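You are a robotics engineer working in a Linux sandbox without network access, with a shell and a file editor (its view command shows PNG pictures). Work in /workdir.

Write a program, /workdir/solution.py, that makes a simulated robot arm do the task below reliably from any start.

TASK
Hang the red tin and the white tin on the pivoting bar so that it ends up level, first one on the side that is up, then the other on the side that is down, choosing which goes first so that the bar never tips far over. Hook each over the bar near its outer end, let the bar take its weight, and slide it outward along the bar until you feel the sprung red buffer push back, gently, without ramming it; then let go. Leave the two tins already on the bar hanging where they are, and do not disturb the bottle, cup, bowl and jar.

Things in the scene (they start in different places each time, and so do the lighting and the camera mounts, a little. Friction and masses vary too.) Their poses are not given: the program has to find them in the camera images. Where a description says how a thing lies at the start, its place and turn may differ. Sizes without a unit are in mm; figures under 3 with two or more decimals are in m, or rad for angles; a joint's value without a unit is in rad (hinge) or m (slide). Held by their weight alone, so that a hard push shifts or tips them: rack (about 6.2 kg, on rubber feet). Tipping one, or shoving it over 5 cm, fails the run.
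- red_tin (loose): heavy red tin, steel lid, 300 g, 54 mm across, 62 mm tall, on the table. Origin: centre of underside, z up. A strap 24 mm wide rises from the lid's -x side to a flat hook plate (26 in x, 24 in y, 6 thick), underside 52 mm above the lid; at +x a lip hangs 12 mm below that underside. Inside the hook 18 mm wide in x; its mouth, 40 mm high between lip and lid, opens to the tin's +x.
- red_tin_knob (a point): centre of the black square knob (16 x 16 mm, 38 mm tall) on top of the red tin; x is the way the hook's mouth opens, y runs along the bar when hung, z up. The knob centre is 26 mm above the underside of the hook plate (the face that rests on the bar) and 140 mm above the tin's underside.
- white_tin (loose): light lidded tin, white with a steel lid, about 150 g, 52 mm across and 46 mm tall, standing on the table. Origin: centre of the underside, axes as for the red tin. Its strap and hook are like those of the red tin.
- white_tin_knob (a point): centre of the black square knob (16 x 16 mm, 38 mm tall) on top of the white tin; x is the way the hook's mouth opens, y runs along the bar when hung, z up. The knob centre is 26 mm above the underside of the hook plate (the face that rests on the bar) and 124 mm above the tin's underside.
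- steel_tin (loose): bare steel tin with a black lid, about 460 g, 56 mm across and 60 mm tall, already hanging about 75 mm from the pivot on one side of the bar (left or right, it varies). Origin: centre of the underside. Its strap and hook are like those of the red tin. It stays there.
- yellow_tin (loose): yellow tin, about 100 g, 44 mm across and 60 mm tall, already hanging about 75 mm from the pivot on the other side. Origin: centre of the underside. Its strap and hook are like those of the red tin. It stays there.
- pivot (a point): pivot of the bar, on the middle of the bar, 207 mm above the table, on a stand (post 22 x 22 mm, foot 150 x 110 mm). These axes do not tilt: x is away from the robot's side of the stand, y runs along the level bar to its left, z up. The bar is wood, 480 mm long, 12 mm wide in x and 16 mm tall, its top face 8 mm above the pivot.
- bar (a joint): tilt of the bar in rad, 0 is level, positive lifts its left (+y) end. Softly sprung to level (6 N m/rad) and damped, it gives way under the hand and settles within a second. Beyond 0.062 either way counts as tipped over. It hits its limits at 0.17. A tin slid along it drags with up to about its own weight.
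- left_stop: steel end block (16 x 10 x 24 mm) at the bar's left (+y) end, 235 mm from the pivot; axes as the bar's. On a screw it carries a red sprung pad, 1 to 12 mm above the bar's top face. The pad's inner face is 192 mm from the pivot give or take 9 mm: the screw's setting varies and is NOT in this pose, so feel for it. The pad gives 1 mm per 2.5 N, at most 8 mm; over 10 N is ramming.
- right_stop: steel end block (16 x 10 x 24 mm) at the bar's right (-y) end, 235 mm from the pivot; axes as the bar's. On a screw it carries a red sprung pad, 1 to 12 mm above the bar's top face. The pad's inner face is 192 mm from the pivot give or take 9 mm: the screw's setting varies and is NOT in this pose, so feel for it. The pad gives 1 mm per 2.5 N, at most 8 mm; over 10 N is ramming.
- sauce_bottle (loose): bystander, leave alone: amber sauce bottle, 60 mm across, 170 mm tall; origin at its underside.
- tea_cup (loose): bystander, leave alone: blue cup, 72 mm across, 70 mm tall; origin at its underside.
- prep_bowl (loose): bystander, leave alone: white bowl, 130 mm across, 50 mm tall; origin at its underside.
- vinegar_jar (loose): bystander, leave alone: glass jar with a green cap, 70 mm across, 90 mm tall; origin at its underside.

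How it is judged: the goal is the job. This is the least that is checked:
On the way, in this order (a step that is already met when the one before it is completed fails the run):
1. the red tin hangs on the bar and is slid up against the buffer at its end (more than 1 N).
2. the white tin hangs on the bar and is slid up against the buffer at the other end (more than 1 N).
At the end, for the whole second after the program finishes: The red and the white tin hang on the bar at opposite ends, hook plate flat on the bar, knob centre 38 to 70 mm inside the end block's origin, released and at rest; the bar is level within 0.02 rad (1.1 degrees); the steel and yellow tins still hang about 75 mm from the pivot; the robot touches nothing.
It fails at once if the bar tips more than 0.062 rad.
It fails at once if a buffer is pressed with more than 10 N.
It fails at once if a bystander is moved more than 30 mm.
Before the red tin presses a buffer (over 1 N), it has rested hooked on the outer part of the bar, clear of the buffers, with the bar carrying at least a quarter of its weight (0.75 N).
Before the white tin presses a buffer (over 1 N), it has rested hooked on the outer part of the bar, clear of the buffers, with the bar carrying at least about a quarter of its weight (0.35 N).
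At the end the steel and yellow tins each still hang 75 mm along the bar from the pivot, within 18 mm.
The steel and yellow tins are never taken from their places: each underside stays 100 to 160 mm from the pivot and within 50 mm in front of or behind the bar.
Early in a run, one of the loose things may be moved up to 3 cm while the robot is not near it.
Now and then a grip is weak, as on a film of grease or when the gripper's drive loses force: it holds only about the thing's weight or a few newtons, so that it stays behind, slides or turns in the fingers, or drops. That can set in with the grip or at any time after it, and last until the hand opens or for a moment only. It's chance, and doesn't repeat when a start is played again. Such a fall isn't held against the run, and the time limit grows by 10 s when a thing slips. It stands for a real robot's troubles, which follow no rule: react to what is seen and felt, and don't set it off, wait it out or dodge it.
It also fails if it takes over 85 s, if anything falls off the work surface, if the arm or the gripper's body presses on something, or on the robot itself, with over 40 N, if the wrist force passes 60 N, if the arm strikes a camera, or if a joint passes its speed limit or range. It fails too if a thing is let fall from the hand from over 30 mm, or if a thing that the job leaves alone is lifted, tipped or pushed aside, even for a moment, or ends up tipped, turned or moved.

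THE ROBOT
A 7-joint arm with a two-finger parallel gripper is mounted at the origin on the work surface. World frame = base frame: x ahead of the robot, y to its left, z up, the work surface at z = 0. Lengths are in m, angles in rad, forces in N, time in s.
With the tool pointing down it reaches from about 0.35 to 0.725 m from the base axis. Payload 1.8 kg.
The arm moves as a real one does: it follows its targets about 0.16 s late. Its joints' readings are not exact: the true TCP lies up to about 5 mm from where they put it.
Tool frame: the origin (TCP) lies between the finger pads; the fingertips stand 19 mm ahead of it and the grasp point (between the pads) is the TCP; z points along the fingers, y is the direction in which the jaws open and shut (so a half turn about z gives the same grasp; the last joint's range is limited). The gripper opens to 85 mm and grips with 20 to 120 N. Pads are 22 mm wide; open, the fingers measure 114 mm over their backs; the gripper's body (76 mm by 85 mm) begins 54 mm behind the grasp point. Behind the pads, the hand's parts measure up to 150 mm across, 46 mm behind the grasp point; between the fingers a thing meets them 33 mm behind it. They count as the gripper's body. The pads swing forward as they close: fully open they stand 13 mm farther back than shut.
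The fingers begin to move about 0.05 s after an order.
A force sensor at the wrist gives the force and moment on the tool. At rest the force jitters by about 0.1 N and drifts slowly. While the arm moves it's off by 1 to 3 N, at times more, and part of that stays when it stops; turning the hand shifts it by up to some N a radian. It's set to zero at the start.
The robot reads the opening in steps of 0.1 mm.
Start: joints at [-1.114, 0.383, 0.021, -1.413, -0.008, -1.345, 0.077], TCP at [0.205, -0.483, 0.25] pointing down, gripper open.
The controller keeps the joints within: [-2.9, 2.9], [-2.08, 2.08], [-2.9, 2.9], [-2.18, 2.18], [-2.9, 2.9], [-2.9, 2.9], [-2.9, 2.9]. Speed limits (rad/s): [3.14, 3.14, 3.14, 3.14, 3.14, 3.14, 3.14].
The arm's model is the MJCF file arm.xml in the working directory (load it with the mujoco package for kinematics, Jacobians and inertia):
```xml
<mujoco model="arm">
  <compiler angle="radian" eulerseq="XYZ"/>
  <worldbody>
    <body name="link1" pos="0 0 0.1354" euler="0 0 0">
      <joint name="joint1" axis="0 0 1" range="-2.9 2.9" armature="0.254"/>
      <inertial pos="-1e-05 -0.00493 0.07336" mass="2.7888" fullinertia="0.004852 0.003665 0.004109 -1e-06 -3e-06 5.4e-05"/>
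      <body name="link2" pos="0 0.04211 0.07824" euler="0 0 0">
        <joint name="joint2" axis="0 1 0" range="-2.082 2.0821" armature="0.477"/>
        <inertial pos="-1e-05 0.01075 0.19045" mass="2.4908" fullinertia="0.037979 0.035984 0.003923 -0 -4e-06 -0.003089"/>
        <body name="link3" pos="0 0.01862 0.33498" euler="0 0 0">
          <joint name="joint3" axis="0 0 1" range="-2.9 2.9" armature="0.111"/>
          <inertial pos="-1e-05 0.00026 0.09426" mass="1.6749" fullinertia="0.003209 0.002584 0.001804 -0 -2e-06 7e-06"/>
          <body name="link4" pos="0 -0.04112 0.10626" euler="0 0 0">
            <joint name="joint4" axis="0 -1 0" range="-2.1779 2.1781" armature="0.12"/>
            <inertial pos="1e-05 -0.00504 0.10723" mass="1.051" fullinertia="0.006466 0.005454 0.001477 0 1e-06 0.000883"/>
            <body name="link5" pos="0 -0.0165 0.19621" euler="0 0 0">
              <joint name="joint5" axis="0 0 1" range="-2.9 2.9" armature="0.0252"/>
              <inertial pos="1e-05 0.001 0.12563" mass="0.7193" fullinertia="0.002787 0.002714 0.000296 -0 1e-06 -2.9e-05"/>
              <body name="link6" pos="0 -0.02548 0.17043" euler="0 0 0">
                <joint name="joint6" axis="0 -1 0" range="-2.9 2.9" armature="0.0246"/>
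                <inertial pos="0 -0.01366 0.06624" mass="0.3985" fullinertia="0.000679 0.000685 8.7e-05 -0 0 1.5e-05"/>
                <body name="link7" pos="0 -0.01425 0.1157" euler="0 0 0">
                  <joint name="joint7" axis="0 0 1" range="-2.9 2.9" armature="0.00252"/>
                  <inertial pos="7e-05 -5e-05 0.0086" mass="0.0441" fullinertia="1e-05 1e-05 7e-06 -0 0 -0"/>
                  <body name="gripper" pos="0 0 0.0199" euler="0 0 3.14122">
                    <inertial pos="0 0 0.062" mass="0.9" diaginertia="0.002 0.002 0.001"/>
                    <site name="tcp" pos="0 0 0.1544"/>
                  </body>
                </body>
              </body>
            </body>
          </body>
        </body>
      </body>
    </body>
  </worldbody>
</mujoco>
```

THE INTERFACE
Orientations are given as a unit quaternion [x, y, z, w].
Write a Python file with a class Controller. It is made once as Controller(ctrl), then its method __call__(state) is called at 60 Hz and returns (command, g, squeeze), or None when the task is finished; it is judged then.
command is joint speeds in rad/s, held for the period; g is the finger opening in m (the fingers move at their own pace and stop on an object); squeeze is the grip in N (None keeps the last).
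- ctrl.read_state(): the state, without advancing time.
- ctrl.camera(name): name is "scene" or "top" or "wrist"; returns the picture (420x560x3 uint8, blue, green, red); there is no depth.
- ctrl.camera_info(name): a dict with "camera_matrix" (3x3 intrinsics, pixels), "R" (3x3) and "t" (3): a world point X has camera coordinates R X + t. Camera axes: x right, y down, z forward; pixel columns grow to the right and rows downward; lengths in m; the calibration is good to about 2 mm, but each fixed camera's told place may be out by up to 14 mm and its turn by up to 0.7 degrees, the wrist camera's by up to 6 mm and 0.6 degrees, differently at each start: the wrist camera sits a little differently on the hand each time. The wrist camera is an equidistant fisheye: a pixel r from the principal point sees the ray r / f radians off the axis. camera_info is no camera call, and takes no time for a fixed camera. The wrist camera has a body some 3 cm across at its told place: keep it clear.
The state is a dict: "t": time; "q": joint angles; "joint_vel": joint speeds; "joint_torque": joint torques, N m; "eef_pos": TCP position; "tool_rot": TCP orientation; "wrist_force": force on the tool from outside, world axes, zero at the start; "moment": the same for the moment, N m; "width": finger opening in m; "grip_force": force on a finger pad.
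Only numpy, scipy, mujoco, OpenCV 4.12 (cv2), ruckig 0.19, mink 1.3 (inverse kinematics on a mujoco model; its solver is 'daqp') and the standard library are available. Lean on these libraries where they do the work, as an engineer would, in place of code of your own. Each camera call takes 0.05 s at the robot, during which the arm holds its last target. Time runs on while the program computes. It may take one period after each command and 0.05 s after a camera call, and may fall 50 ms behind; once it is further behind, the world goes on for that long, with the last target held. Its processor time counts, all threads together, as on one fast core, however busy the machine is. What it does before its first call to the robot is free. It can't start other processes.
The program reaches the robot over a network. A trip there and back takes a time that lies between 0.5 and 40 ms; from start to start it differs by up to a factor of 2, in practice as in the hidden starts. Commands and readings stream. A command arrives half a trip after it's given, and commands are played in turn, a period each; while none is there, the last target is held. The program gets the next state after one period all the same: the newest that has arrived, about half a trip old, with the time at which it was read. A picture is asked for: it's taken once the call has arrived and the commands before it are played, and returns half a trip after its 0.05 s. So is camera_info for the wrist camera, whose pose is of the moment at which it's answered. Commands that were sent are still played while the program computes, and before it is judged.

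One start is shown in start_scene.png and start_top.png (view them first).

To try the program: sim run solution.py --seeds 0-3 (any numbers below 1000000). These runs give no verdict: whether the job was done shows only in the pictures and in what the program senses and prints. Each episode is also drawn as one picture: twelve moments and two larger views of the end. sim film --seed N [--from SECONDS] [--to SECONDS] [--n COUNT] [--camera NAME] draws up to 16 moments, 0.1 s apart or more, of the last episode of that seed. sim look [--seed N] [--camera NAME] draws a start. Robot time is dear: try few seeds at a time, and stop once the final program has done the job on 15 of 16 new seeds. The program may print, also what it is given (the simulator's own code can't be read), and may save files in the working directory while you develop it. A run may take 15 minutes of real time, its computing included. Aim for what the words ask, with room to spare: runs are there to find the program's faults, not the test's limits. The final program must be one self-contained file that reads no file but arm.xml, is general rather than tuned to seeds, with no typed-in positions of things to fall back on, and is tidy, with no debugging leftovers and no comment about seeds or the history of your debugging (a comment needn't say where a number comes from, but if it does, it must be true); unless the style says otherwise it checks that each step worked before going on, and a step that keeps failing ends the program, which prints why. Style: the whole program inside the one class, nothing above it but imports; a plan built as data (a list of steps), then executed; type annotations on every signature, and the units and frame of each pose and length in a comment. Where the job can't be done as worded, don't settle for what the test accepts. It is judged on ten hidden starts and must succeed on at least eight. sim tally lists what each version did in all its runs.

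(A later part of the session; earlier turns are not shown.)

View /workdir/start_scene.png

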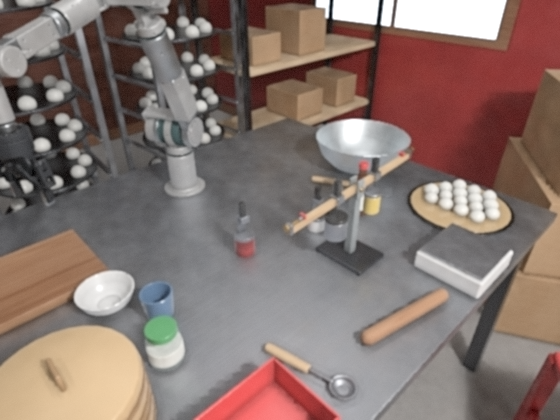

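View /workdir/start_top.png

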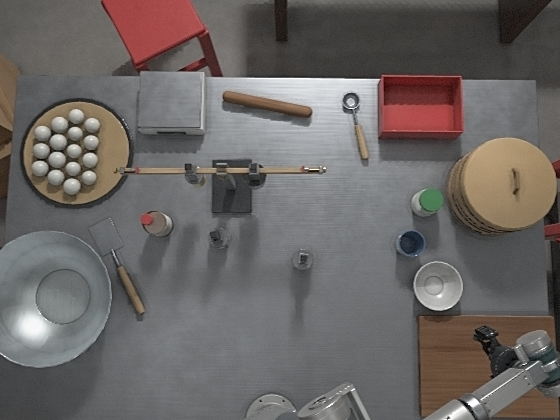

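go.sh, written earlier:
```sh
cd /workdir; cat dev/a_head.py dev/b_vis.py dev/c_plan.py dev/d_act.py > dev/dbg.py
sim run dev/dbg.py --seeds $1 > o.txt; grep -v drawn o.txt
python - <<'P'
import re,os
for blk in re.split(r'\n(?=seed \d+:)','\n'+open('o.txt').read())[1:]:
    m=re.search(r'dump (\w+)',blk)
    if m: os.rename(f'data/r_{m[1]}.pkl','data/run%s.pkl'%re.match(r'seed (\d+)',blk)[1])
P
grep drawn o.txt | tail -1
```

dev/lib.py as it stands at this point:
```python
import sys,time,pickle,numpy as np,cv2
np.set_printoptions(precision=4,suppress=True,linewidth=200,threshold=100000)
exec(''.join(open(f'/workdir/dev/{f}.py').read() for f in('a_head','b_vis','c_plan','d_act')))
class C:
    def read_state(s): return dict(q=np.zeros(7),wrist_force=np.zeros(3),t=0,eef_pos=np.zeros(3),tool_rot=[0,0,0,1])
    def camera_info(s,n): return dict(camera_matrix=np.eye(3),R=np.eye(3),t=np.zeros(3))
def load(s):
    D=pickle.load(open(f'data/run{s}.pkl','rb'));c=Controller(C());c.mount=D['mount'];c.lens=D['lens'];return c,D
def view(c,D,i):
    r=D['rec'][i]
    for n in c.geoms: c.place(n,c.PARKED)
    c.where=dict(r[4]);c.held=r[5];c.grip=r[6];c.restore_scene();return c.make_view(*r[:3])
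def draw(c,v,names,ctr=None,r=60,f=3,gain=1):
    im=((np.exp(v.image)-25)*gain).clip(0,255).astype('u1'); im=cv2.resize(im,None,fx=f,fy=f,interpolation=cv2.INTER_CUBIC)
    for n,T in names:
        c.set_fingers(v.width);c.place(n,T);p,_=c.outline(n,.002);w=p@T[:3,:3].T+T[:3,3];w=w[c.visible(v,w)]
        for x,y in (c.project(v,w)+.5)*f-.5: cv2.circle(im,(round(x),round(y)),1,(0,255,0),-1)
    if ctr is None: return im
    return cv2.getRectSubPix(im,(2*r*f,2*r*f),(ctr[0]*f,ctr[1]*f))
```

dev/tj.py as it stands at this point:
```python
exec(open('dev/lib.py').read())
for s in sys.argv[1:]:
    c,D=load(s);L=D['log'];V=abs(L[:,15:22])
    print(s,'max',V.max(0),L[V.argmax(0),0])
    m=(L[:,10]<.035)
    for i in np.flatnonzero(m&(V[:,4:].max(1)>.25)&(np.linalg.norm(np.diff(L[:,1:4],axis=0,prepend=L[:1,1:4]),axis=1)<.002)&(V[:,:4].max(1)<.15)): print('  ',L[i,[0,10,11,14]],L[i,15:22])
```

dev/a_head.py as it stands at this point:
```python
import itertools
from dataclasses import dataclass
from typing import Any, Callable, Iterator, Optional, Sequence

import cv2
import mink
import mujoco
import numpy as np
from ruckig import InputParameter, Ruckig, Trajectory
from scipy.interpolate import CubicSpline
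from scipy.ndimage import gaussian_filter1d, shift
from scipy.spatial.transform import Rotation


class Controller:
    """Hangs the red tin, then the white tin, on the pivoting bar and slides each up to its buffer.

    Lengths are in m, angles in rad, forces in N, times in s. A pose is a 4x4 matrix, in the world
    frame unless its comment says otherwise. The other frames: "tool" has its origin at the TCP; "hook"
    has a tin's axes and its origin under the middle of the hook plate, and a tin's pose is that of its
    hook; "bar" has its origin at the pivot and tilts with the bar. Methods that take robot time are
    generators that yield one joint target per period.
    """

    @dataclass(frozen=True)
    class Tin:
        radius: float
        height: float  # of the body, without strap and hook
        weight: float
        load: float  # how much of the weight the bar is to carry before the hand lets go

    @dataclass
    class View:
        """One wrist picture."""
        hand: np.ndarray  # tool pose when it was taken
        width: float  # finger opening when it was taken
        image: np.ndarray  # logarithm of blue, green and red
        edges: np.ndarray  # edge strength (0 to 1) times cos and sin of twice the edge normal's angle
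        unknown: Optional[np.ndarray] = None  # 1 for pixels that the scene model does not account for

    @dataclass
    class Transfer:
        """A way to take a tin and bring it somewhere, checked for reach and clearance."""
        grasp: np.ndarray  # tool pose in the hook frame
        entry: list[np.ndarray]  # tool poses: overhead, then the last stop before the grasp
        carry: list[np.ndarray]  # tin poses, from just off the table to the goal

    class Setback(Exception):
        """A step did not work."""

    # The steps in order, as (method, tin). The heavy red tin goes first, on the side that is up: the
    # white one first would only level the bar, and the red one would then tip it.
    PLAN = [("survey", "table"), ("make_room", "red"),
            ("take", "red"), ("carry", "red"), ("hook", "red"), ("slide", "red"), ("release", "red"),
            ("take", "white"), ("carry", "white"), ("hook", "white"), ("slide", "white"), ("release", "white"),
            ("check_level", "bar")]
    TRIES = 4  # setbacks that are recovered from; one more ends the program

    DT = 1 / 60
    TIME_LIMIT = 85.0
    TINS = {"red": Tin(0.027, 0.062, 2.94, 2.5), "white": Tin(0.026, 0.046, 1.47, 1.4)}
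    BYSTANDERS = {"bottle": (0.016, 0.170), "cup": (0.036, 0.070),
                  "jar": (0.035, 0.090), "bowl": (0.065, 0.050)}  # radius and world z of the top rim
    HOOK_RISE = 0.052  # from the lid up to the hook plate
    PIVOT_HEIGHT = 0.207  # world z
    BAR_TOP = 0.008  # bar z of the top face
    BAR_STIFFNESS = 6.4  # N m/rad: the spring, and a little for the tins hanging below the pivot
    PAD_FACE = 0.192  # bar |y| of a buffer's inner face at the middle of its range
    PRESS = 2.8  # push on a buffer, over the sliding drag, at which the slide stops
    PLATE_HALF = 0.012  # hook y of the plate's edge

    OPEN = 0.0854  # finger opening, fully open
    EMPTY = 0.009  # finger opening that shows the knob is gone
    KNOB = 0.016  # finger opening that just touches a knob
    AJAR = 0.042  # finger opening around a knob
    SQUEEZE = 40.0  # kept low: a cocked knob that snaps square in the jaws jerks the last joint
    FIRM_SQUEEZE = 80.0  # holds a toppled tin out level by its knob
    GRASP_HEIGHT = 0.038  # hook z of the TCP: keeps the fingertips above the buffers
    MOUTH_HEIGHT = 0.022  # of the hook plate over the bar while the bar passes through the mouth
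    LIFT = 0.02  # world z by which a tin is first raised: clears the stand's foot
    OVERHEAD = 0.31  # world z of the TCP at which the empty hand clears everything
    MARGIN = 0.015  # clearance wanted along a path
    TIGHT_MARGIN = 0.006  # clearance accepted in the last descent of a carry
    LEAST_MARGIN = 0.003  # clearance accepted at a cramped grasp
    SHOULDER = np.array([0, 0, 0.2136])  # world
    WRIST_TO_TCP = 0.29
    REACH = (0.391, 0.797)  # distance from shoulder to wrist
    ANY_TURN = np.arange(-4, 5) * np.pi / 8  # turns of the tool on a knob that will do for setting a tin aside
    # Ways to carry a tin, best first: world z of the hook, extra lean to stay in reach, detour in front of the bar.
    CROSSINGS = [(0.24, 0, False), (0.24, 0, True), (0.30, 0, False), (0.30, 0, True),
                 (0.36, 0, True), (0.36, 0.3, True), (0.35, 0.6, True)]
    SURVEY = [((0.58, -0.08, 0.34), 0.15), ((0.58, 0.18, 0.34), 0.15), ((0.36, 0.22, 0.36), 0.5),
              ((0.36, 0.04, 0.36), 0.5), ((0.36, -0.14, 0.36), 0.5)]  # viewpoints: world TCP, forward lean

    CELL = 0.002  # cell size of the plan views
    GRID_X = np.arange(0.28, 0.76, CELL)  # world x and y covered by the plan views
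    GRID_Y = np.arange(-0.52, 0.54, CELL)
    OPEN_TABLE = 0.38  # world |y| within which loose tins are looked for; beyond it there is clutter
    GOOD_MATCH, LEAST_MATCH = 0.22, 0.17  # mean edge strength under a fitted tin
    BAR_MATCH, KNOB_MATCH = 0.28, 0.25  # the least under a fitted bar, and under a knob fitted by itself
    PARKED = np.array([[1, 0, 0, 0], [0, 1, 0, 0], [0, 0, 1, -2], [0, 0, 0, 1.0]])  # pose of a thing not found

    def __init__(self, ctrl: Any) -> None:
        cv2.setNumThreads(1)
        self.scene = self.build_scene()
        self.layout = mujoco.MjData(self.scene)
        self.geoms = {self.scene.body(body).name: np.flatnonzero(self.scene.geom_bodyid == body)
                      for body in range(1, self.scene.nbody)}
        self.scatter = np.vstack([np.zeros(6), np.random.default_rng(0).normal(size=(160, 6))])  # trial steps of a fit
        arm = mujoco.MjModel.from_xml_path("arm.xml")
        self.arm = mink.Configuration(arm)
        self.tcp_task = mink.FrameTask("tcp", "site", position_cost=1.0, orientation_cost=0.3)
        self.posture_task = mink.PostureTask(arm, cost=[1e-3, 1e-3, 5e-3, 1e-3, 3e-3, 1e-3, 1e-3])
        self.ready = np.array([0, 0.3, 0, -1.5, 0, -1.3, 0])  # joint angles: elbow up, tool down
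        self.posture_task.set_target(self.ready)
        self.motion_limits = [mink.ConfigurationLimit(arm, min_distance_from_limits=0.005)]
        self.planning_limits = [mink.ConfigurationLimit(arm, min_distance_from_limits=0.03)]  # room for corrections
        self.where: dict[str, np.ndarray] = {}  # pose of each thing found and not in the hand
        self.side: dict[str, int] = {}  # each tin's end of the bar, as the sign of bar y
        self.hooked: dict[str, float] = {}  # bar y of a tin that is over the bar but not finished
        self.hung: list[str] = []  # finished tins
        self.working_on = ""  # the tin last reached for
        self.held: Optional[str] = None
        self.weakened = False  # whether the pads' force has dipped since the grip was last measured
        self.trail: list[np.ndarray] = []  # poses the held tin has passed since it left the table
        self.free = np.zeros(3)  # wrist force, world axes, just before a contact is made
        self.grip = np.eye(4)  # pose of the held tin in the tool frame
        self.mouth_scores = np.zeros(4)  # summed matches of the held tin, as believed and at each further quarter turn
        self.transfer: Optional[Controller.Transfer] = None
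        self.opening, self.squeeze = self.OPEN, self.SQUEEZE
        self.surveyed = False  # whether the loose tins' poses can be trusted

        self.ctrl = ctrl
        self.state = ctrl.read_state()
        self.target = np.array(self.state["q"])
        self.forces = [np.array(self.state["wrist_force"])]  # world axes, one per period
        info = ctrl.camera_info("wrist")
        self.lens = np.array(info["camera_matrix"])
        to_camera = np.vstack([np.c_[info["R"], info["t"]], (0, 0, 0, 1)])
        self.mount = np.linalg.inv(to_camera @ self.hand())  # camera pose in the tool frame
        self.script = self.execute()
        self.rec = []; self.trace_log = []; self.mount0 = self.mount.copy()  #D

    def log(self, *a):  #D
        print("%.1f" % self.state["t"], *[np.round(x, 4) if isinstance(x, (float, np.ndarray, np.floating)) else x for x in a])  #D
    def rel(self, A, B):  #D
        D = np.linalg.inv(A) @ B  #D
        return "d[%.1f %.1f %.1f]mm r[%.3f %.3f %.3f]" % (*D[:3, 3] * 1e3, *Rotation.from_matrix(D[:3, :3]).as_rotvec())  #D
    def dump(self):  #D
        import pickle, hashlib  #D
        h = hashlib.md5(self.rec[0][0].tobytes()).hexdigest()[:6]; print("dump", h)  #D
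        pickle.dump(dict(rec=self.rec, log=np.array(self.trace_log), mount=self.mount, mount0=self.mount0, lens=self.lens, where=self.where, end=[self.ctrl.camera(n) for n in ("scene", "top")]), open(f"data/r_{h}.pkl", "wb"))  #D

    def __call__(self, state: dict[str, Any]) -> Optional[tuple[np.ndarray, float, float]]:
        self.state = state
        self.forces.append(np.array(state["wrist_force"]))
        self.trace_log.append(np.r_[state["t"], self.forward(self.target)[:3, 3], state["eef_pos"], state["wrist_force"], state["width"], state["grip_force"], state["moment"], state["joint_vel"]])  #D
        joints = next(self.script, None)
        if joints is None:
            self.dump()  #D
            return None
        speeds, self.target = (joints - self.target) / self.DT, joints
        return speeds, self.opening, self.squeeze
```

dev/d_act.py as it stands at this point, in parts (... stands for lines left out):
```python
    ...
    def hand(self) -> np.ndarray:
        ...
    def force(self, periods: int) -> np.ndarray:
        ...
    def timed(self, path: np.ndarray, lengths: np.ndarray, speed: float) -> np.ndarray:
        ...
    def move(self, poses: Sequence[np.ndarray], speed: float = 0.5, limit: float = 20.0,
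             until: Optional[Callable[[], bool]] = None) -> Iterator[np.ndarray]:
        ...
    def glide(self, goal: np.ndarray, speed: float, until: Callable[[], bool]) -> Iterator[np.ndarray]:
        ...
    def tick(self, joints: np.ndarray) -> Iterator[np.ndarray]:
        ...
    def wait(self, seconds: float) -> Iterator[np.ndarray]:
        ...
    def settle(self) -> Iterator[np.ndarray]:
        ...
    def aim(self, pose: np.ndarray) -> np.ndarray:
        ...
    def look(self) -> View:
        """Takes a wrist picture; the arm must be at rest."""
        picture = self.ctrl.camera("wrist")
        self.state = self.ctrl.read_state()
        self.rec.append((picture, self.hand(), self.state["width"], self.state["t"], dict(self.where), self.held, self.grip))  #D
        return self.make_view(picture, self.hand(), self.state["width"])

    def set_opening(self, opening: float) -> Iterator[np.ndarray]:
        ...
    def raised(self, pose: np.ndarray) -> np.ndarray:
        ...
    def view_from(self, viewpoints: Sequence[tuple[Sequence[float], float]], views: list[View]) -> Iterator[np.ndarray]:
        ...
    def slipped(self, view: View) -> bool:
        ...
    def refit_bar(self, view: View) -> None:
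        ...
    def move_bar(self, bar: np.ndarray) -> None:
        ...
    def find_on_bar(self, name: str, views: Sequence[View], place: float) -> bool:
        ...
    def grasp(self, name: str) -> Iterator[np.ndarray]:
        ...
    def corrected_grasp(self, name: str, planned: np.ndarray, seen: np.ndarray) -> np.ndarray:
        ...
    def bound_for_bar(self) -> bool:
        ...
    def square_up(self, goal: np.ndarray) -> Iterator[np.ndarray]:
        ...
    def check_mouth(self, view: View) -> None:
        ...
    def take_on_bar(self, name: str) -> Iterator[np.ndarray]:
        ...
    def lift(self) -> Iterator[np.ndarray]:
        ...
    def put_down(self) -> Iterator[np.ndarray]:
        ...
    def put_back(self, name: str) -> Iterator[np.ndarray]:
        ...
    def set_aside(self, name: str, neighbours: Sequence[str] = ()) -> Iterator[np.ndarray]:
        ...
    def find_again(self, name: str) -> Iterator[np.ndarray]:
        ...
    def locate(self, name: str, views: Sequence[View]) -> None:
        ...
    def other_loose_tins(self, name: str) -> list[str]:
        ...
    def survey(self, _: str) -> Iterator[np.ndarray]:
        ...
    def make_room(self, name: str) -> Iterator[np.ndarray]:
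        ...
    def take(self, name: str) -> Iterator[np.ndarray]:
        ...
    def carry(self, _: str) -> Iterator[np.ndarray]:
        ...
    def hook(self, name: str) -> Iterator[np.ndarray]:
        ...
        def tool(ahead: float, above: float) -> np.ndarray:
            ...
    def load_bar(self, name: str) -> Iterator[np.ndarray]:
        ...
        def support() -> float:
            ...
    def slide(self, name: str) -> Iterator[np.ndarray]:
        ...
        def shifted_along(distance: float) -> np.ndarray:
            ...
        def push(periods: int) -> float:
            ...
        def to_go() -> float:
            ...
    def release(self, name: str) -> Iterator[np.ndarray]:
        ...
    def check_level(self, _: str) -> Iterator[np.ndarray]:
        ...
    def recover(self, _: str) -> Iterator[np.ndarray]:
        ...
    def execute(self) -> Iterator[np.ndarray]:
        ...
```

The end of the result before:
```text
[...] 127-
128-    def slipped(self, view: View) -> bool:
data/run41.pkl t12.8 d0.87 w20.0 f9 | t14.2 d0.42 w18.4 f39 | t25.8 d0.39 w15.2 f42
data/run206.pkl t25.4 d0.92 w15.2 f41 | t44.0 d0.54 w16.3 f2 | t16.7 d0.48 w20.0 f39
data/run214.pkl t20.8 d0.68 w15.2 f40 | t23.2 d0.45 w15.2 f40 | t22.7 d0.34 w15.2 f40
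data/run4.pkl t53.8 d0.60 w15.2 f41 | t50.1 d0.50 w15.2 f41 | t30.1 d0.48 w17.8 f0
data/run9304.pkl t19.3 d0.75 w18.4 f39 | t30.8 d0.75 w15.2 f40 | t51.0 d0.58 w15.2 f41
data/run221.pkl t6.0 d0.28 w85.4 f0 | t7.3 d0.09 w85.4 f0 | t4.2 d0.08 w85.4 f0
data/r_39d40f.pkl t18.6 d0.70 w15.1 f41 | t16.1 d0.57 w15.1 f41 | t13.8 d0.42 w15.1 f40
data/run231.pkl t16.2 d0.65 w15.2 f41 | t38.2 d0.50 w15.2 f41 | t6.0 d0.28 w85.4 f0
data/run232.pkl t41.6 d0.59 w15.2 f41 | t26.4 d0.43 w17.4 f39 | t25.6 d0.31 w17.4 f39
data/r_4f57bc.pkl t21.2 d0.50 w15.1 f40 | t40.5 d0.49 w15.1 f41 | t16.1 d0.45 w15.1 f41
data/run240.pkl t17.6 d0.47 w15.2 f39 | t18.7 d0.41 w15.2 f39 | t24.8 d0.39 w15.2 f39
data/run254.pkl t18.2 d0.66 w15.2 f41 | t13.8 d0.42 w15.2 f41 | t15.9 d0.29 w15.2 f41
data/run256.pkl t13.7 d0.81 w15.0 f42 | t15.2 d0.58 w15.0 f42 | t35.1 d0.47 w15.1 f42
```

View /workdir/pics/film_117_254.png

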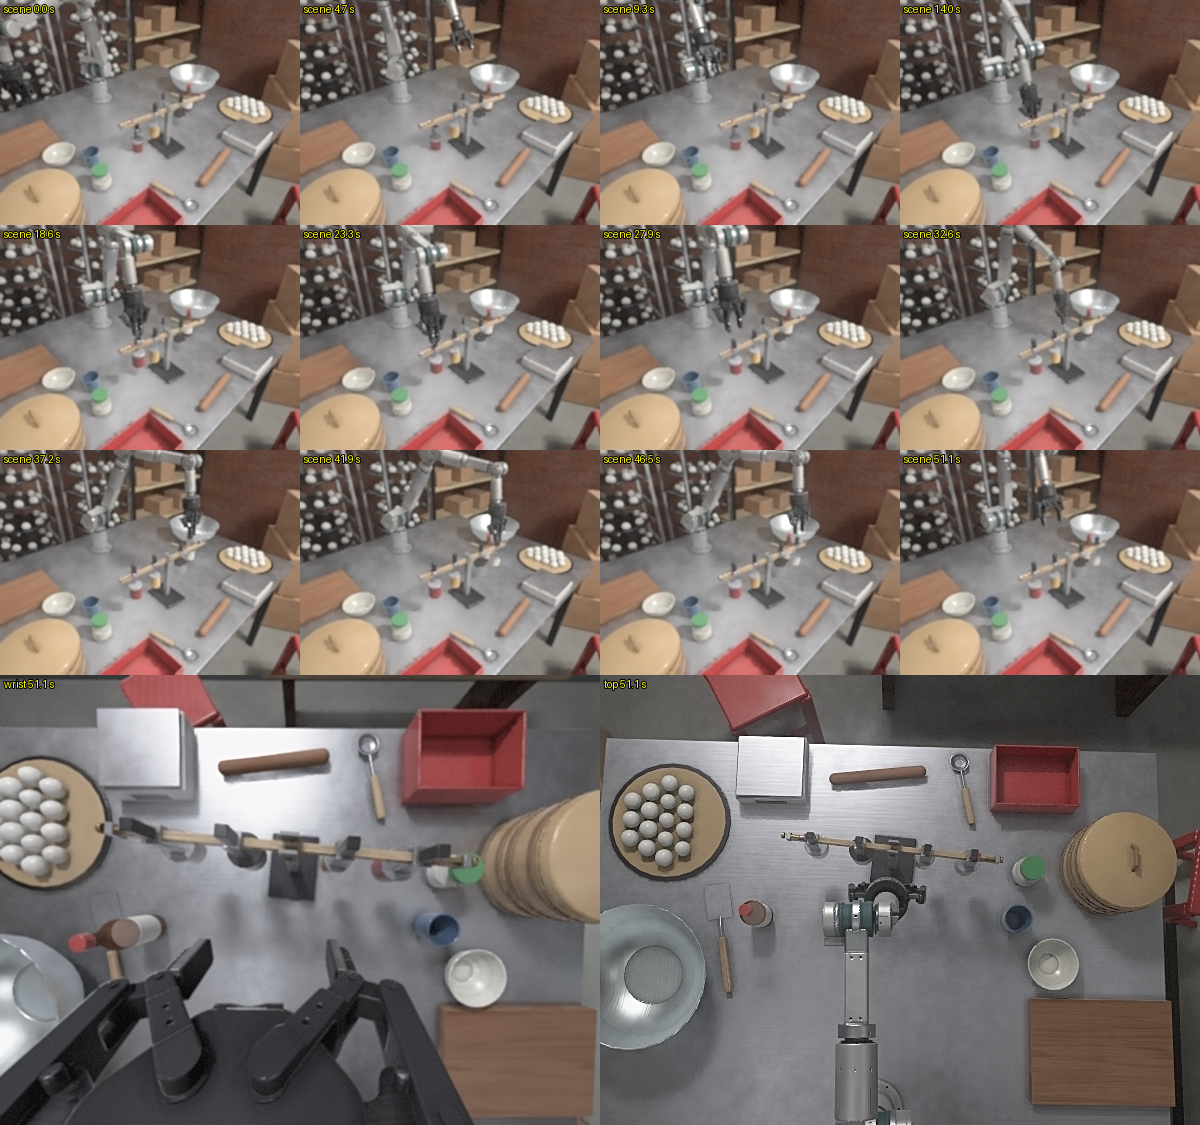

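```bash
cd /workdir; python - <<'P'
import pickle,numpy as np,cv2
np.set_printoptions(precision=3,suppress=True,linewidth=200)
def plot(f,name):
    L=pickle.load(open(f,'rb'))['log']
    W,H=1800,240
    im=np.full((H,W,3),255,'u1')
    x=(L[:,0]/L[-1,0]*(W-1)).astype(int)
    for col,sc,off,c in((L[:,11],2,230,(0,160,0)),(L[:,10]*1e3,2,230,(200,0,0)),(L[:,-1],80,120,(0,0,255))):
        cv2.polylines(im,[np.c_[x,(off-col*sc).astype(int)]],False,c,1)
    for t in range(0,int(L[-1,0]),5): cv2.putText(im,str(t),(int(t/L[-1,0]*W),12),0,.4,(0,0,0))
    cv2.putText(im,name,(30,40),0,.6,(0,0,0))
    return im,L
ims=[plot(f'data/run{s}.pkl',str(s))[0] for s in(254,256,206,240)]
cv2.imwrite('j.png',np.vstack(ims))
L=plot('data/run254.pkl','')[1]
m=(L[:,0]>18.0)&(L[:,0]<18.45); print(L[m][:,[0,10,11,12,13,14,-3,-2,-1]])
P
```

View /workdir/j.png

```text
[[18.008  0.015 40.603  0.016  0.194 -0.023 -0.002 -0.     0.001]
 [18.025  0.015 40.603  0.014  0.195 -0.027 -0.001 -0.     0.001]
 [18.042  0.015 40.603  0.013  0.199 -0.023  0.001 -0.001  0.   ]
 [18.058  0.015 40.603  0.015  0.197 -0.023  0.     0.001  0.001]
 [18.075  0.015 40.603  0.019  0.2   -0.026  0.001 -0.     0.   ]
 [18.092  0.015 40.604  0.016  0.197 -0.024  0.001 -0.     0.001]
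 [18.108  0.015 40.604  0.022  0.196 -0.027 -0.003  0.005  0.   ]
 [18.125  0.015 40.603  0.033  0.26  -0.022 -0.008  0.026 -0.   ]
 [18.142  0.015 40.602  0.031  0.298 -0.019 -0.014  0.05  -0.   ]
 [18.158  0.015 40.602  0.016  0.279 -0.022 -0.016  0.071  0.   ]
 [18.175  0.015 40.603 -0.002  0.232 -0.021 -0.009  0.088 -0.   ]
 [18.192  0.015 40.702  0.021  0.367 -0.022 -0.046  0.065  0.576]
 [18.208  0.015 40.686  0.05   0.411 -0.083 -0.006  0.044 -0.165]
 [18.225  0.015 40.715  0.03   0.448 -0.034  0.007  0.07  -0.032]
 [18.242  0.015 40.713  0.032  0.477 -0.035 -0.007  0.073 -0.052]
 [18.258  0.015 40.712  0.024  0.489 -0.047 -0.01   0.082 -0.051]
 [18.275  0.015 40.71  -0.008  0.492 -0.045  0.004  0.092 -0.049]
 [18.292  0.015 40.709  0.002  0.482 -0.04   0.023  0.094 -0.046]
 [18.308  0.015 40.708 -0.001  0.473 -0.043  0.044  0.097 -0.042]
 [18.325  0.015 40.707  0.015  0.47  -0.037  0.051  0.099 -0.041]
 [18.342  0.015 40.708  0.033  0.458 -0.037  0.046  0.1   -0.039]
 [18.358  0.015 40.708  0.039  0.448 -0.034  0.037  0.102 -0.039]
 [18.375  0.015 40.707  0.056  0.444 -0.027  0.028  0.103 -0.037]
 [18.392  0.015 40.707  0.048  0.439 -0.03   0.022  0.105 -0.036]
 [18.408  0.015 40.707  0.056  0.429 -0.031  0.018  0.105 -0.035]
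 [18.425  0.015 40.707  0.057  0.412 -0.03   0.015  0.107 -0.033]
 [18.442  0.015 40.707  0.048  0.395 -0.031  0.01   0.107 -0.032]]
```

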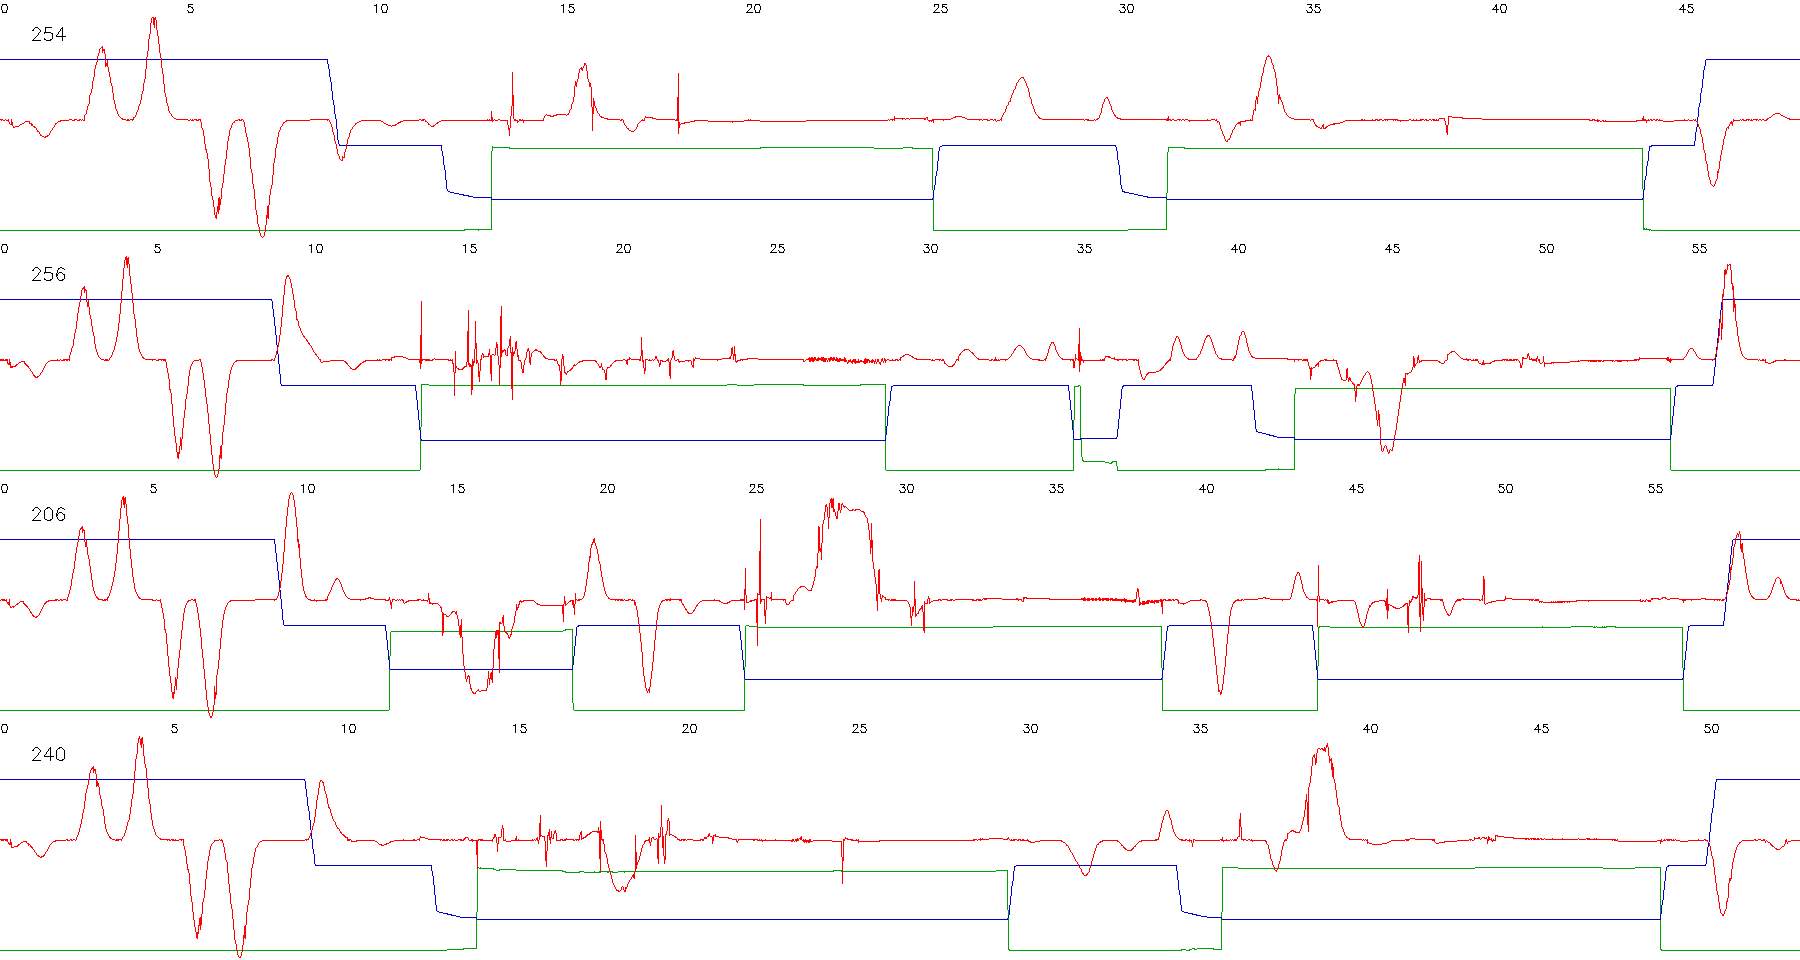

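```bash
cd /workdir; cat > dev/t256.py <<'P'
exec(open('dev/lib.py').read())
c,D=load(256)
for i,r in enumerate(D['rec']):
    if 'white' in r[4] and 'red' in r[4] and r[4]['red'][2,3]>0.15: break
view(c,D,i); print(i,c.where['white'][:3,3],c.heading(c.where['white']))
c.side={'red':1,'white':-1}; c.hung=['red']
W=c.where['white'].copy()
for h in(-0.4,-0.52,-0.66):
    c.where['white']=c.pose(W[:3,3],h); c.restore_scene()
    T=c.plan_transfer('white',c.hooking_goals('white'),(0,))
    print(h,'lean',np.arctan2(T.grasp[2,0],-T.grasp[2,2]))
    q=c.inverse([c.where['white']@T.grasp],c.ready); print(q)
    print(c.inverse([p@T.grasp for p in T.carry],q[0]))
for lean in (0.2,0.4,0.6,0.8,0.9):
    g=c.pose((0,0,c.GRASP_HEIGHT),0,-lean,np.pi)
    print(lean,c.inverse([c.pose(W[:3,3],-0.6)@g],c.ready),c.inverse([c.over_bar(-0.16,-0.05,0.022)@g],c.ready))
P
python dev/t256.py; sed -i 's/SQUEEZE = 40.0 /SQUEEZE = 20.0 /' dev/a_head.py; cp data/run256.pkl data/old256.pkl; cp data/run240.pkl data/old240.pkl; bash dev/go.sh 256,240 | grep -Ev '^ *[0-9.]+ (look|knob|mouth|bar|rel|votes|buffer) '
```

```text
12 [ 0.4969 -0.2067  0.0996] -0.5224736852823754
-0.4 lean 0.5
[[-0.1791  0.307  -0.1459 -1.9969 -0.0014 -0.3426  0.0945]]
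[[-0.1895  0.2715 -0.1317 -1.9751 -0.0232 -0.3992  0.112 ]
 [-0.1965  0.2699 -0.1234 -1.9769 -0.03   -0.3988  0.1179]
 [-0.2197  0.1266 -0.0895 -1.7835 -0.0506 -0.7346  0.1237]
 [-0.414   0.1238 -0.0187 -1.7279  0.2726 -0.8476 -0.5643]
 [-0.4165  0.1233 -0.0158 -1.7283  0.2721 -0.8475 -0.5638]]
-0.52 lean 0.5
[[-0.079   0.3257 -0.2194 -1.9988 -0.1468 -0.3418  0.3766]]
[[-0.0858  0.3133 -0.2104 -1.9935 -0.1553 -0.3592  0.3822]
 [-0.1055  0.2407 -0.1989 -2.0404 -0.1714 -0.3823  0.3767]
 [-0.1641  0.0821 -0.12   -1.8447 -0.1554 -0.7336  0.3291]
 [-0.391   0.1277 -0.0447 -1.7238  0.2782 -0.8488 -0.5689]
 [-0.3963  0.1268 -0.0386 -1.7247  0.2768 -0.8485 -0.5677]]
seed 256: ran (53.79 s, 1.63 s of it while the program computed)
  peaks (forces smoothed over 0.04 s; joint_speed as a share of its limit): {'wrist_N': 5.03, 'joint_speed': 0.49}
  printed:
    7.9 mount [ 1.2208 -1.7959 -2.3419] bar [ 0.5421 -0.0408  0.2086] -0.0024 0.0407 0.4714 [-0.191, 0.19]
    7.9 red found [0.5587 0.1254 0.1148] -0.0183 0.3201 3
    7.9 white found [ 0.4969 -0.2067  0.0986] -0.5225 0.2525 5
    7.9 plan red lean -0.5 turn -0.0 [[0.61, 0.124, 0.31], [0.61, 0.124, 0.176], [0.593, 0.089, 0.136], [0.616, 0.089, 0.354], [0.484, 0.089, 0.354], [0.461, 0.118, 0.35], [0.492, 0.118, 0.35], [0.492, 0.118, 0.245]]
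    13.7 at grasp d[0.2 1.1 0.3]mm r[-0.010 0.001 -0.016] [ 1.1183  0.8068 -0.5658]
    14.0 closed 0.0154 25.6051 [ 1.1375  1.5781 -0.4595]
    14.1 seated d[-0.1 -0.5 -0.0]mm r[-0.000 -0.002 -0.038] 0.3244
    14.7 lifted [ 0.3051  0.0646 -3.2479]
    14.7 grip d[-0.8 0.2 -4.4]mm r[0.000 0.007 -0.000] 0.2628 0.3358 23.8413 0.0154
    19.4 grip d[-1.2 0.1 -5.8]mm r[0.000 0.012 -0.000] 0.2427 0.3389 23.8235 0.0154
    21.3 grip d[-0.7 0.0 1.3]mm r[0.000 -0.007 -0.000] 0.3842 0.3979 23.8412 0.0154
    22.1 engaged [ 0.0985 -0.6292 -0.0219] d[-0.6 3.0 5.0]mm r[-0.001 -0.001 0.002]
    23.5 loaded [ 0.3521 -0.387   1.6363] 2.5
    24.0 loaded [ 0.3581 -0.3123  2.118 ] 2.5
    27.9 pressed 3.7714 drag 0.6649 past 0.0033 [-0.1313 -4.5265  2.1356]
    29.4 eased 0.8698 0.0018
    31.0 on bar d[0.7 0.4 -0.7]mm r[-0.000 -0.004 -0.012] 0.4057
    31.0 plan white lean 0.5 turn 0.0 [[0.474, -0.194, 0.31], [0.474, -0.194, 0.16], [0.472, -0.207, 0.12], [0.472, -0.207, 0.238], [0.491, -0.2, 0.245], [0.491, -0.2, 0.245]]
    36.1 at grasp d[-0.8 0.1 0.3]mm r[0.001 -0.000 -0.001] [0.4046 0.3218 0.8582]
    36.4 closed 0.0155 25.7924 [0.8874 0.2939 1.1661]
    36.5 seated d[-0.4 1.0 0.0]mm r[0.000 0.001 -0.016] 0.4422
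    37.2 lifted [ 0.3254 -0.0399 -1.1348]
    37.3 grip d[-0.6 -0.5 -10.6]mm r[-0.000 0.010 0.000] 0.4182 0.4533 25.6702 0.0155
    40.3 grip d[-0.6 -0.7 -10.2]mm r[0.000 -0.025 -0.000] 0.4538 0.5338 25.6955 0.0155
    41.8 grip d[-0.9 0.2 -12.7]mm r[-0.000 0.001 -0.000] 0.347 0.4492 25.6568 0.0155
    42.7 engaged [0.1878 0.0773 0.1335] d[0.0 -0.6 5.4]mm r[-0.001 -0.001 -0.000]
    43.8 loaded [ 0.2006 -0.2902  1.7485] 1.4
    47.1 pressed 3.9848 drag 0.3639 past 0.0014 [-0.5559  4.4148  1.5056]
    48.3 eased 0.3361 -0.0007
    49.7 on bar d[-1.1 -0.7 -0.3]mm r[0.000 -0.025 0.002] 0.3306
    Both tins hang at their buffers; the bar's tilt reads +0.002 rad, give or take 0.01.
    dump 071a4e
seed 240: ran (54.54 s, 1.86 s of it while the program computed)
  peaks (forces smoothed over 0.04 s; joint_speed as a share of its limit): {'wrist_N': 6.53, 'joint_speed': 0.49}
  printed:
    7.9 mount [ 4.1743 -1.0315 -0.9499] bar [ 0.522  -0.1084  0.2069] -0.0194 -0.0407 0.4356 [-0.198, 0.196]
    7.9 red found [0.5685 0.047  0.1112] 0.1455 0.3427 5
    7.9 white found [ 0.3941 -0.2083  0.0968] 0.1615 0.2763 3
    7.9 plan red lean -0.3 turn 0.0 [[0.569, 0.047, 0.31], [0.569, 0.047, 0.193], [0.586, 0.065, 0.134], [0.598, 0.066, 0.36], [0.456, 0.069, 0.36], [0.438, -0.273, 0.36], [0.469, -0.274, 0.36], [0.469, -0.274, 0.244]]
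    14.3 at grasp d[-0.0 -1.0 -0.6]mm r[-0.003 0.002 -0.001] [ 4.8269 -7.9704  6.3955]
    14.6 closed 0.0155 23.4906 [ 4.8963 -8.1474  7.5355]
    14.6 seated d[1.1 -0.6 -0.0]mm r[0.000 -0.004 0.012] 0.3706
    15.7 lifted [ 0.2701 -0.424  -8.7459]
    15.7 grip d[-0.4 -0.1 -0.3]mm r[0.000 0.003 0.000] 0.3713 0.3762 22.1749 0.0155
    20.5 grip d[-1.0 -0.2 -3.0]mm r[0.000 0.011 -0.000] 0.3433 0.3869 21.6959 0.0155
    22.1 grip d[-1.5 -0.4 -3.5]mm r[0.000 0.019 -0.000] 0.3907 0.4309 21.7096 0.0155
    23.0 engaged [ 0.1781  0.0724 -0.1165] d[0.6 1.1 4.9]mm r[-0.000 -0.001 0.001]
    24.5 loaded [0.167  0.6011 3.3088] 2.5
    25.1 loaded [0.0409 0.0716 2.8484] 2.5
    28.8 pressed 3.0931 drag 0.552 past 0.002 [-0.165   3.7567  2.5672]
    29.8 eased 0.7862 0.0009
    31.3 on bar d[-1.7 -1.1 1.0]mm r[-0.000 -0.017 -0.005] 0.3935
    31.3 plan white lean 0.2 turn -0.0 [[0.394, -0.208, 0.31], [0.394, -0.208, 0.177], [0.394, -0.208, 0.118], [0.394, -0.208, 0.239], [0.476, 0.057, 0.244], [0.476, 0.057, 0.244]]
    36.2 at grasp d[0.1 -0.4 0.3]mm r[-0.000 0.001 -0.001] [ 6.1657 -7.8929 -0.4192]
    36.4 closed 0.0155 22.8828 [ 6.4317 -7.8514  0.3855]
    36.5 seated d[-1.0 -0.0 -0.0]mm r[-0.000 -0.008 -0.030] 0.4121
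    37.2 lifted [-0.0161 -0.0715 -1.361 ]
    37.3 grip d[-0.2 -0.1 0.9]mm r[-0.000 -0.005 -0.000] 0.3933 0.3988 22.5718 0.0155
    39.9 grip d[-0.3 -0.1 -0.9]mm r[-0.000 -0.000 0.000] 0.5574 0.5456 22.5603 0.0155
    41.4 grip d[-0.1 -0.2 -1.1]mm r[-0.000 -0.001 -0.000] 0.4253 0.4223 22.5736 0.0155
    42.3 engaged [ 0.539  -0.168   0.2784] d[0.2 -1.5 5.4]mm r[-0.000 -0.001 0.001]
    43.4 loaded [-0.1486  0.019   1.6041] 1.4
    47.6 pressed 4.2229 drag 0.5091 past 0.0036 [-0.5351 -4.7942  1.4591]
    49.0 eased 1.737 0.0022
    50.3 on bar d[-0.1 0.5 -0.1]mm r[-0.000 -0.010 -0.026] 0.3888
    Both tins hang at their buffers; the bar's tilt reads +0.006 rad, give or take 0.01.
    dump e8b395
2 run
seed 256 drawn, picture: /workdir/pics/film_121_256.png
Traceback (most recent call last):
  File "/workdir/dev/t256.py", line 11, in <module>
    print(h,'lean',np.arctan2(T.grasp[2,0],-T.grasp[2,2]))
                              ^^^^^^^
AttributeError: 'NoneType' object has no attribute 'grasp'
```

```bash
cd /workdir; cat > dev/t256.py <<'P'
exec(open('dev/lib.py').read())
c,D=load(256)
for i,r in enumerate(D['rec']):
    if 'white' in r[4] and 'red' in r[4] and r[4]['red'][2,3]>0.15: break
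view(c,D,i)
c.side={'red':1,'white':-1}; c.hung=['red']
W=c.where['white'].copy()
for h in (-0.52,-0.66):
  for lean in (0.4,0.5,0.6,0.7,0.8,0.9):
    g=c.pose((0,0,c.GRASP_HEIGHT),0,-lean,np.pi)
    P=[c.over_bar(-0.16,-0.05,0.022)@g, c.pose((0.472,-.207,.238),h)@g, c.pose((0.472,-.207,.12),h)@g,c.pose((0.497,-.207,.12),h)@g,c.pose((0.497,-.207,.095),h)@g]
    q=c.inverse(P[:1],c.ready)[0]; res=[]
    for a,b in zip(P,P[1:]):
        path=c.inverse(c.between([a,b],0.025),q,planning=False)
        if path is None: res.append(('FAIL',c.arm.q.round(2),c.tcp_task.compute_error(c.arm))); break
        q=path[-1]; res.append('ok')
    print(h,lean,res,q.round(2))
P
python dev/t256.py
cat > dev/tslip.py <<'P'
exec(open('dev/lib.py').read())
import glob,os
def free(c,view,expected):
    pinch=np.array([0,0,c.GRASP_HEIGHT-0.006])
    _,unm=c.fit(c.held,[view],expected,(0.0002,0.0002,0,0,0.003,0),0.002,1,pinch)
    gs=[expected@c.pose(pinch-(0,0,d),pitch=s)@c.pose(-pinch) for d in(0,.008,.016) for s in(-.12,0,.12)]
    pose,_=max((c.fit(c.held,[view],g,(0.0004,0.0003,0.003,0,0.04,0),0.004,1,pinch) for g in gs),key=lambda r:r[1])
    pose,m=c.fit(c.held,[view],pose,(0.0003,0.0003,0.002,0,0.015,0),0.002,2,pinch)
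    return pose,m,unm
for f in ['256','240','254','231','232','206','214','4']:
    c,D=load(f); R=D['rec']
    for i in range(len(R)-1):
        if R[i][5] is None and R[i+1][5] is not None and R[i][2]<0.025 if np.ndim(R[i][2])==0 else False:
            v=view(c,D,i); c.held=R[i+1][5]; grip=R[i+1][6]; c.where.pop(c.held,None); c.restore_scene()
            p,m,u=free(c,v,v.hand@grip); base=np.linalg.inv(v.hand)@p
            print(f,c.held,'seat',c.rel(v.hand@grip,p),'%.2f'%(m/u))
            j=i+1
            while j<len(R) and R[j][5]:
                v=view(c,D,j); p,m,u=free(c,v,v.hand@base); _,_,u0=free(c,v,v.hand@grip)
                print('     ',c.rel(v.hand@base,p),'%.2f  old %.2f'%(m/u,m/u0)); j+=1
P
grep -n "rec.append" dev/*.py | head -1; python dev/tslip.py
```

```text
-0.52 0.4 ['ok', 'ok', 'ok', 'ok'] [-0.23  0.33 -0.06 -1.94 -0.16 -0.48  0.37]
-0.52 0.5 ['ok', 'ok', 'ok', 'ok'] [-0.18  0.32 -0.1  -2.03 -0.28 -0.32  0.5 ]
-0.52 0.6 ['ok', ('FAIL', array([-0.16,  0.17, -0.12, -2.12, -0.42, -0.29,  0.61]), array([-0.    , -0.    ,  0.    , -0.0002,  0.0002,  0.    ]))] [-0.21  0.03 -0.05 -1.95 -0.26 -0.58  0.43]
-0.52 0.7 ['ok', ('FAIL', array([-0.23,  0.02, -0.03, -2.11, -0.49, -0.36,  0.67]), array([-0.    , -0.    ,  0.    , -0.0002,  0.0002,  0.    ]))] [-0.24 -0.01 -0.01 -2.06 -0.42 -0.44  0.59]
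dev/d_act.py:103:        self.rec.append((picture, self.hand(), self.state["width"], self.state["t"], dict(self.where), self.held, self.grip))  #D
256 red seat d[-1.0 0.4 -2.0]mm r[-0.000 0.007 -0.000] 1.08
      d[-0.5 -0.1 -3.2]mm r[-0.000 -0.003 0.000] 1.09  old 1.29
      d[-0.5 -0.2 -3.9]mm r[0.000 -0.001 0.000] 1.23  old 1.40
      d[-1.0 -0.3 -2.9]mm r[0.000 0.001 0.000] 1.07  old 1.20
256 white seat d[-0.6 -0.9 -9.5]mm r[0.000 0.008 -0.000] 0.95
      d[0.1 0.3 -0.6]mm r[-0.000 0.000 0.000] 0.99  old 1.04
      d[0.1 -0.6 2.8]mm r[-0.000 -0.030 -0.000] 1.07  old 1.17
      d[0.5 0.2 3.2]mm r[-0.000 -0.039 -0.000] 1.02  old 1.17
240 red seat d[-0.1 0.0 0.2]mm r[0.000 0.002 0.000] 1.01
      d[-0.4 -0.1 -0.6]mm r[-0.000 -0.000 0.000] 1.00  old 1.01
      d[-0.7 -0.2 -2.8]mm r[0.000 0.010 -0.000] 1.13  old 1.12
      d[-1.2 -0.5 -3.4]mm r[0.000 0.020 -0.000] 1.09  old 1.11
240 white seat d[0.0 -0.1 0.2]mm r[0.000 0.000 -0.000] 0.99
      d[-0.0 -0.2 1.8]mm r[0.000 -0.002 0.000] 1.01  old 1.00
      d[-0.2 -0.1 -0.7]mm r[0.000 -0.002 -0.000] 1.00  old 0.99
      d[-0.0 -0.3 -0.1]mm r[0.000 -0.005 0.000] 0.99  old 0.99
254 red seat d[0.2 -0.2 0.4]mm r[-0.000 -0.002 0.000] 0.97
      d[-0.0 0.4 -1.5]mm r[-0.000 -0.009 -0.000] 1.02  old 1.01
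      d[0.1 0.0 -1.9]mm r[0.000 -0.012 0.000] 0.99  old 0.98
      d[0.0 0.1 -2.3]mm r[0.000 -0.015 0.000] 1.01  old 1.03
254 white seat d[-0.3 0.3 -3.0]mm r[-0.000 0.001 -0.000] 1.02
      d[0.6 0.1 2.1]mm r[-0.000 -0.016 -0.000] 1.07  old 1.03
      d[0.3 -0.0 0.8]mm r[0.000 -0.009 -0.000] 1.01  old 1.00
      d[0.5 0.2 1.9]mm r[-0.000 -0.020 0.000] 1.05  old 1.01
231 red seat d[-1.1 -0.0 -6.3]mm r[-0.000 -0.005 0.000] 1.02
      d[0.1 0.5 -1.5]mm r[-0.000 -0.000 0.000] 1.01  old 1.11
      d[-0.3 -1.1 -2.2]mm r[-0.000 -0.008 0.000] 1.00  old 1.12
      d[-0.3 -0.8 -3.1]mm r[-0.000 -0.020 0.000] 1.03  old 1.22
231 white seat d[-0.8 -0.1 -4.7]mm r[0.000 -0.004 -0.000] 1.13
      d[0.1 0.2 0.6]mm r[0.000 -0.001 -0.000] 0.98  old 1.05
      d[0.9 0.7 4.4]mm r[0.000 -0.006 0.000] 0.96  old 0.97
      d[0.9 0.7 2.0]mm r[-0.000 -0.001 -0.000] 0.99  old 1.01
232 red seat d[-1.1 -0.3 -8.6]mm r[-0.000 0.006 -0.000] 1.04
      d[0.0 0.1 -1.2]mm r[-0.000 -0.014 0.000] 1.03  old 1.14
      d[1.2 -0.1 2.9]mm r[0.000 -0.030 0.000] 1.08  old 1.16
      d[1.0 -0.1 0.9]mm r[-0.000 -0.040 0.000] 1.25  old 1.31
232 white seat d[-1.9 0.6 -3.0]mm r[-0.000 0.024 -0.000] 1.24
      d[-0.1 0.0 -0.7]mm r[0.000 -0.004 -0.000] 0.99  old 1.14
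      d[0.6 -0.3 0.1]mm r[-0.000 -0.036 0.000] 1.07  old 1.01
      d[0.9 -0.1 0.3]mm r[0.000 -0.041 0.000] 1.18  old 1.02
206 red seat d[0.6 0.4 -4.9]mm r[-0.000 -0.002 -0.000] 1.06
      d[0.2 0.8 -10.2]mm r[0.000 0.004 -0.000] 1.05  old 1.11
206 red seat d[0.1 -0.2 0.7]mm r[0.000 0.003 -0.000] 1.01
      d[-0.2 -0.0 -0.5]mm r[-0.000 -0.002 -0.000] 0.99  old 0.99
      d[-1.1 -0.3 -1.5]mm r[-0.000 -0.002 0.000] 1.06  old 1.05
      d[-0.6 -0.1 -1.2]mm r[0.000 -0.001 -0.000] 1.03  old 1.03
206 white seat d[-0.9 0.4 -1.3]mm r[-0.000 0.030 0.000] 1.00
      d[0.2 1.3 -2.2]mm r[0.000 -0.040 -0.000] 1.21  old 1.11
      d[0.6 -0.4 -2.1]mm r[0.000 -0.033 0.000] 1.07  old 0.99
      d[0.6 -0.1 -2.6]mm r[-0.000 -0.037 -0.000] 1.15  old 1.00
214 red seat d[-0.5 0.0 -2.9]mm r[0.000 -0.001 -0.000] 1.01
      d[0.4 0.2 -0.2]mm r[0.000 -0.005 0.000] 1.04  old 1.08
214 red seat d[-0.2 0.4 -2.5]mm r[0.000 0.001 0.000] 1.02
      d[-0.2 -0.4 -2.0]mm r[-0.000 -0.004 -0.000] 0.97  old 0.98
      d[-0.5 -1.1 -2.3]mm r[-0.000 -0.006 -0.000] 1.01  old 1.01
      d[-0.4 -1.1 -2.2]mm r[0.000 -0.010 -0.000] 1.05  old 1.03
214 white seat d[-1.0 -0.3 -6.1]mm r[-0.000 0.003 0.000] 1.00
      d[0.6 -0.4 -1.9]mm r[-0.000 -0.033 0.000] 1.06  old 1.10
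      d[1.0 -0.1 -0.3]mm r[0.000 -0.028 -0.000] 1.08  old 1.10
      d[1.0 -0.2 -0.6]mm r[-0.000 -0.033 -0.000] 1.19  old 1.23
4 white seat d[-0.3 0.2 -1.0]mm r[-0.000 -0.001 0.000] 1.03
      d[0.2 1.1 -0.9]mm r[0.000 0.004 0.000] 1.02  old 1.09
4 red seat d[-0.8 0.0 -5.5]mm r[0.000 -0.006 0.000] 1.06
      d[-0.1 0.2 -1.0]mm r[-0.000 0.001 -0.000] 1.01  old 1.10
      d[0.8 0.6 3.4]mm r[-0.000 0.005 -0.000] 1.04  old 1.04
      d[0.8 0.7 3.6]mm r[-0.000 0.000 0.000] 1.06  old 1.04
4 white seat d[-0.1 0.4 -0.6]mm r[-0.000 -0.003 0.000] 0.99
      d[-0.4 -0.1 -0.8]mm r[0.000 -0.002 0.000] 1.00  old 1.01
      d[-0.1 -0.2 -0.9]mm r[-0.000 -0.029 0.000] 1.01  old 1.00
      d[-0.1 -0.0 -0.3]mm r[0.000 -0.001 0.000] 1.00  old 1.00
Traceback (most recent call last):
  File "/workdir/dev/t256.py", line 12, in <module>
    q=c.inverse(P[:1],c.ready)[0]; res=[]
      ~~~~~~~~~~~~~~~~~~~~~~~~^^^
TypeError: 'NoneType' object is not subscriptable
```

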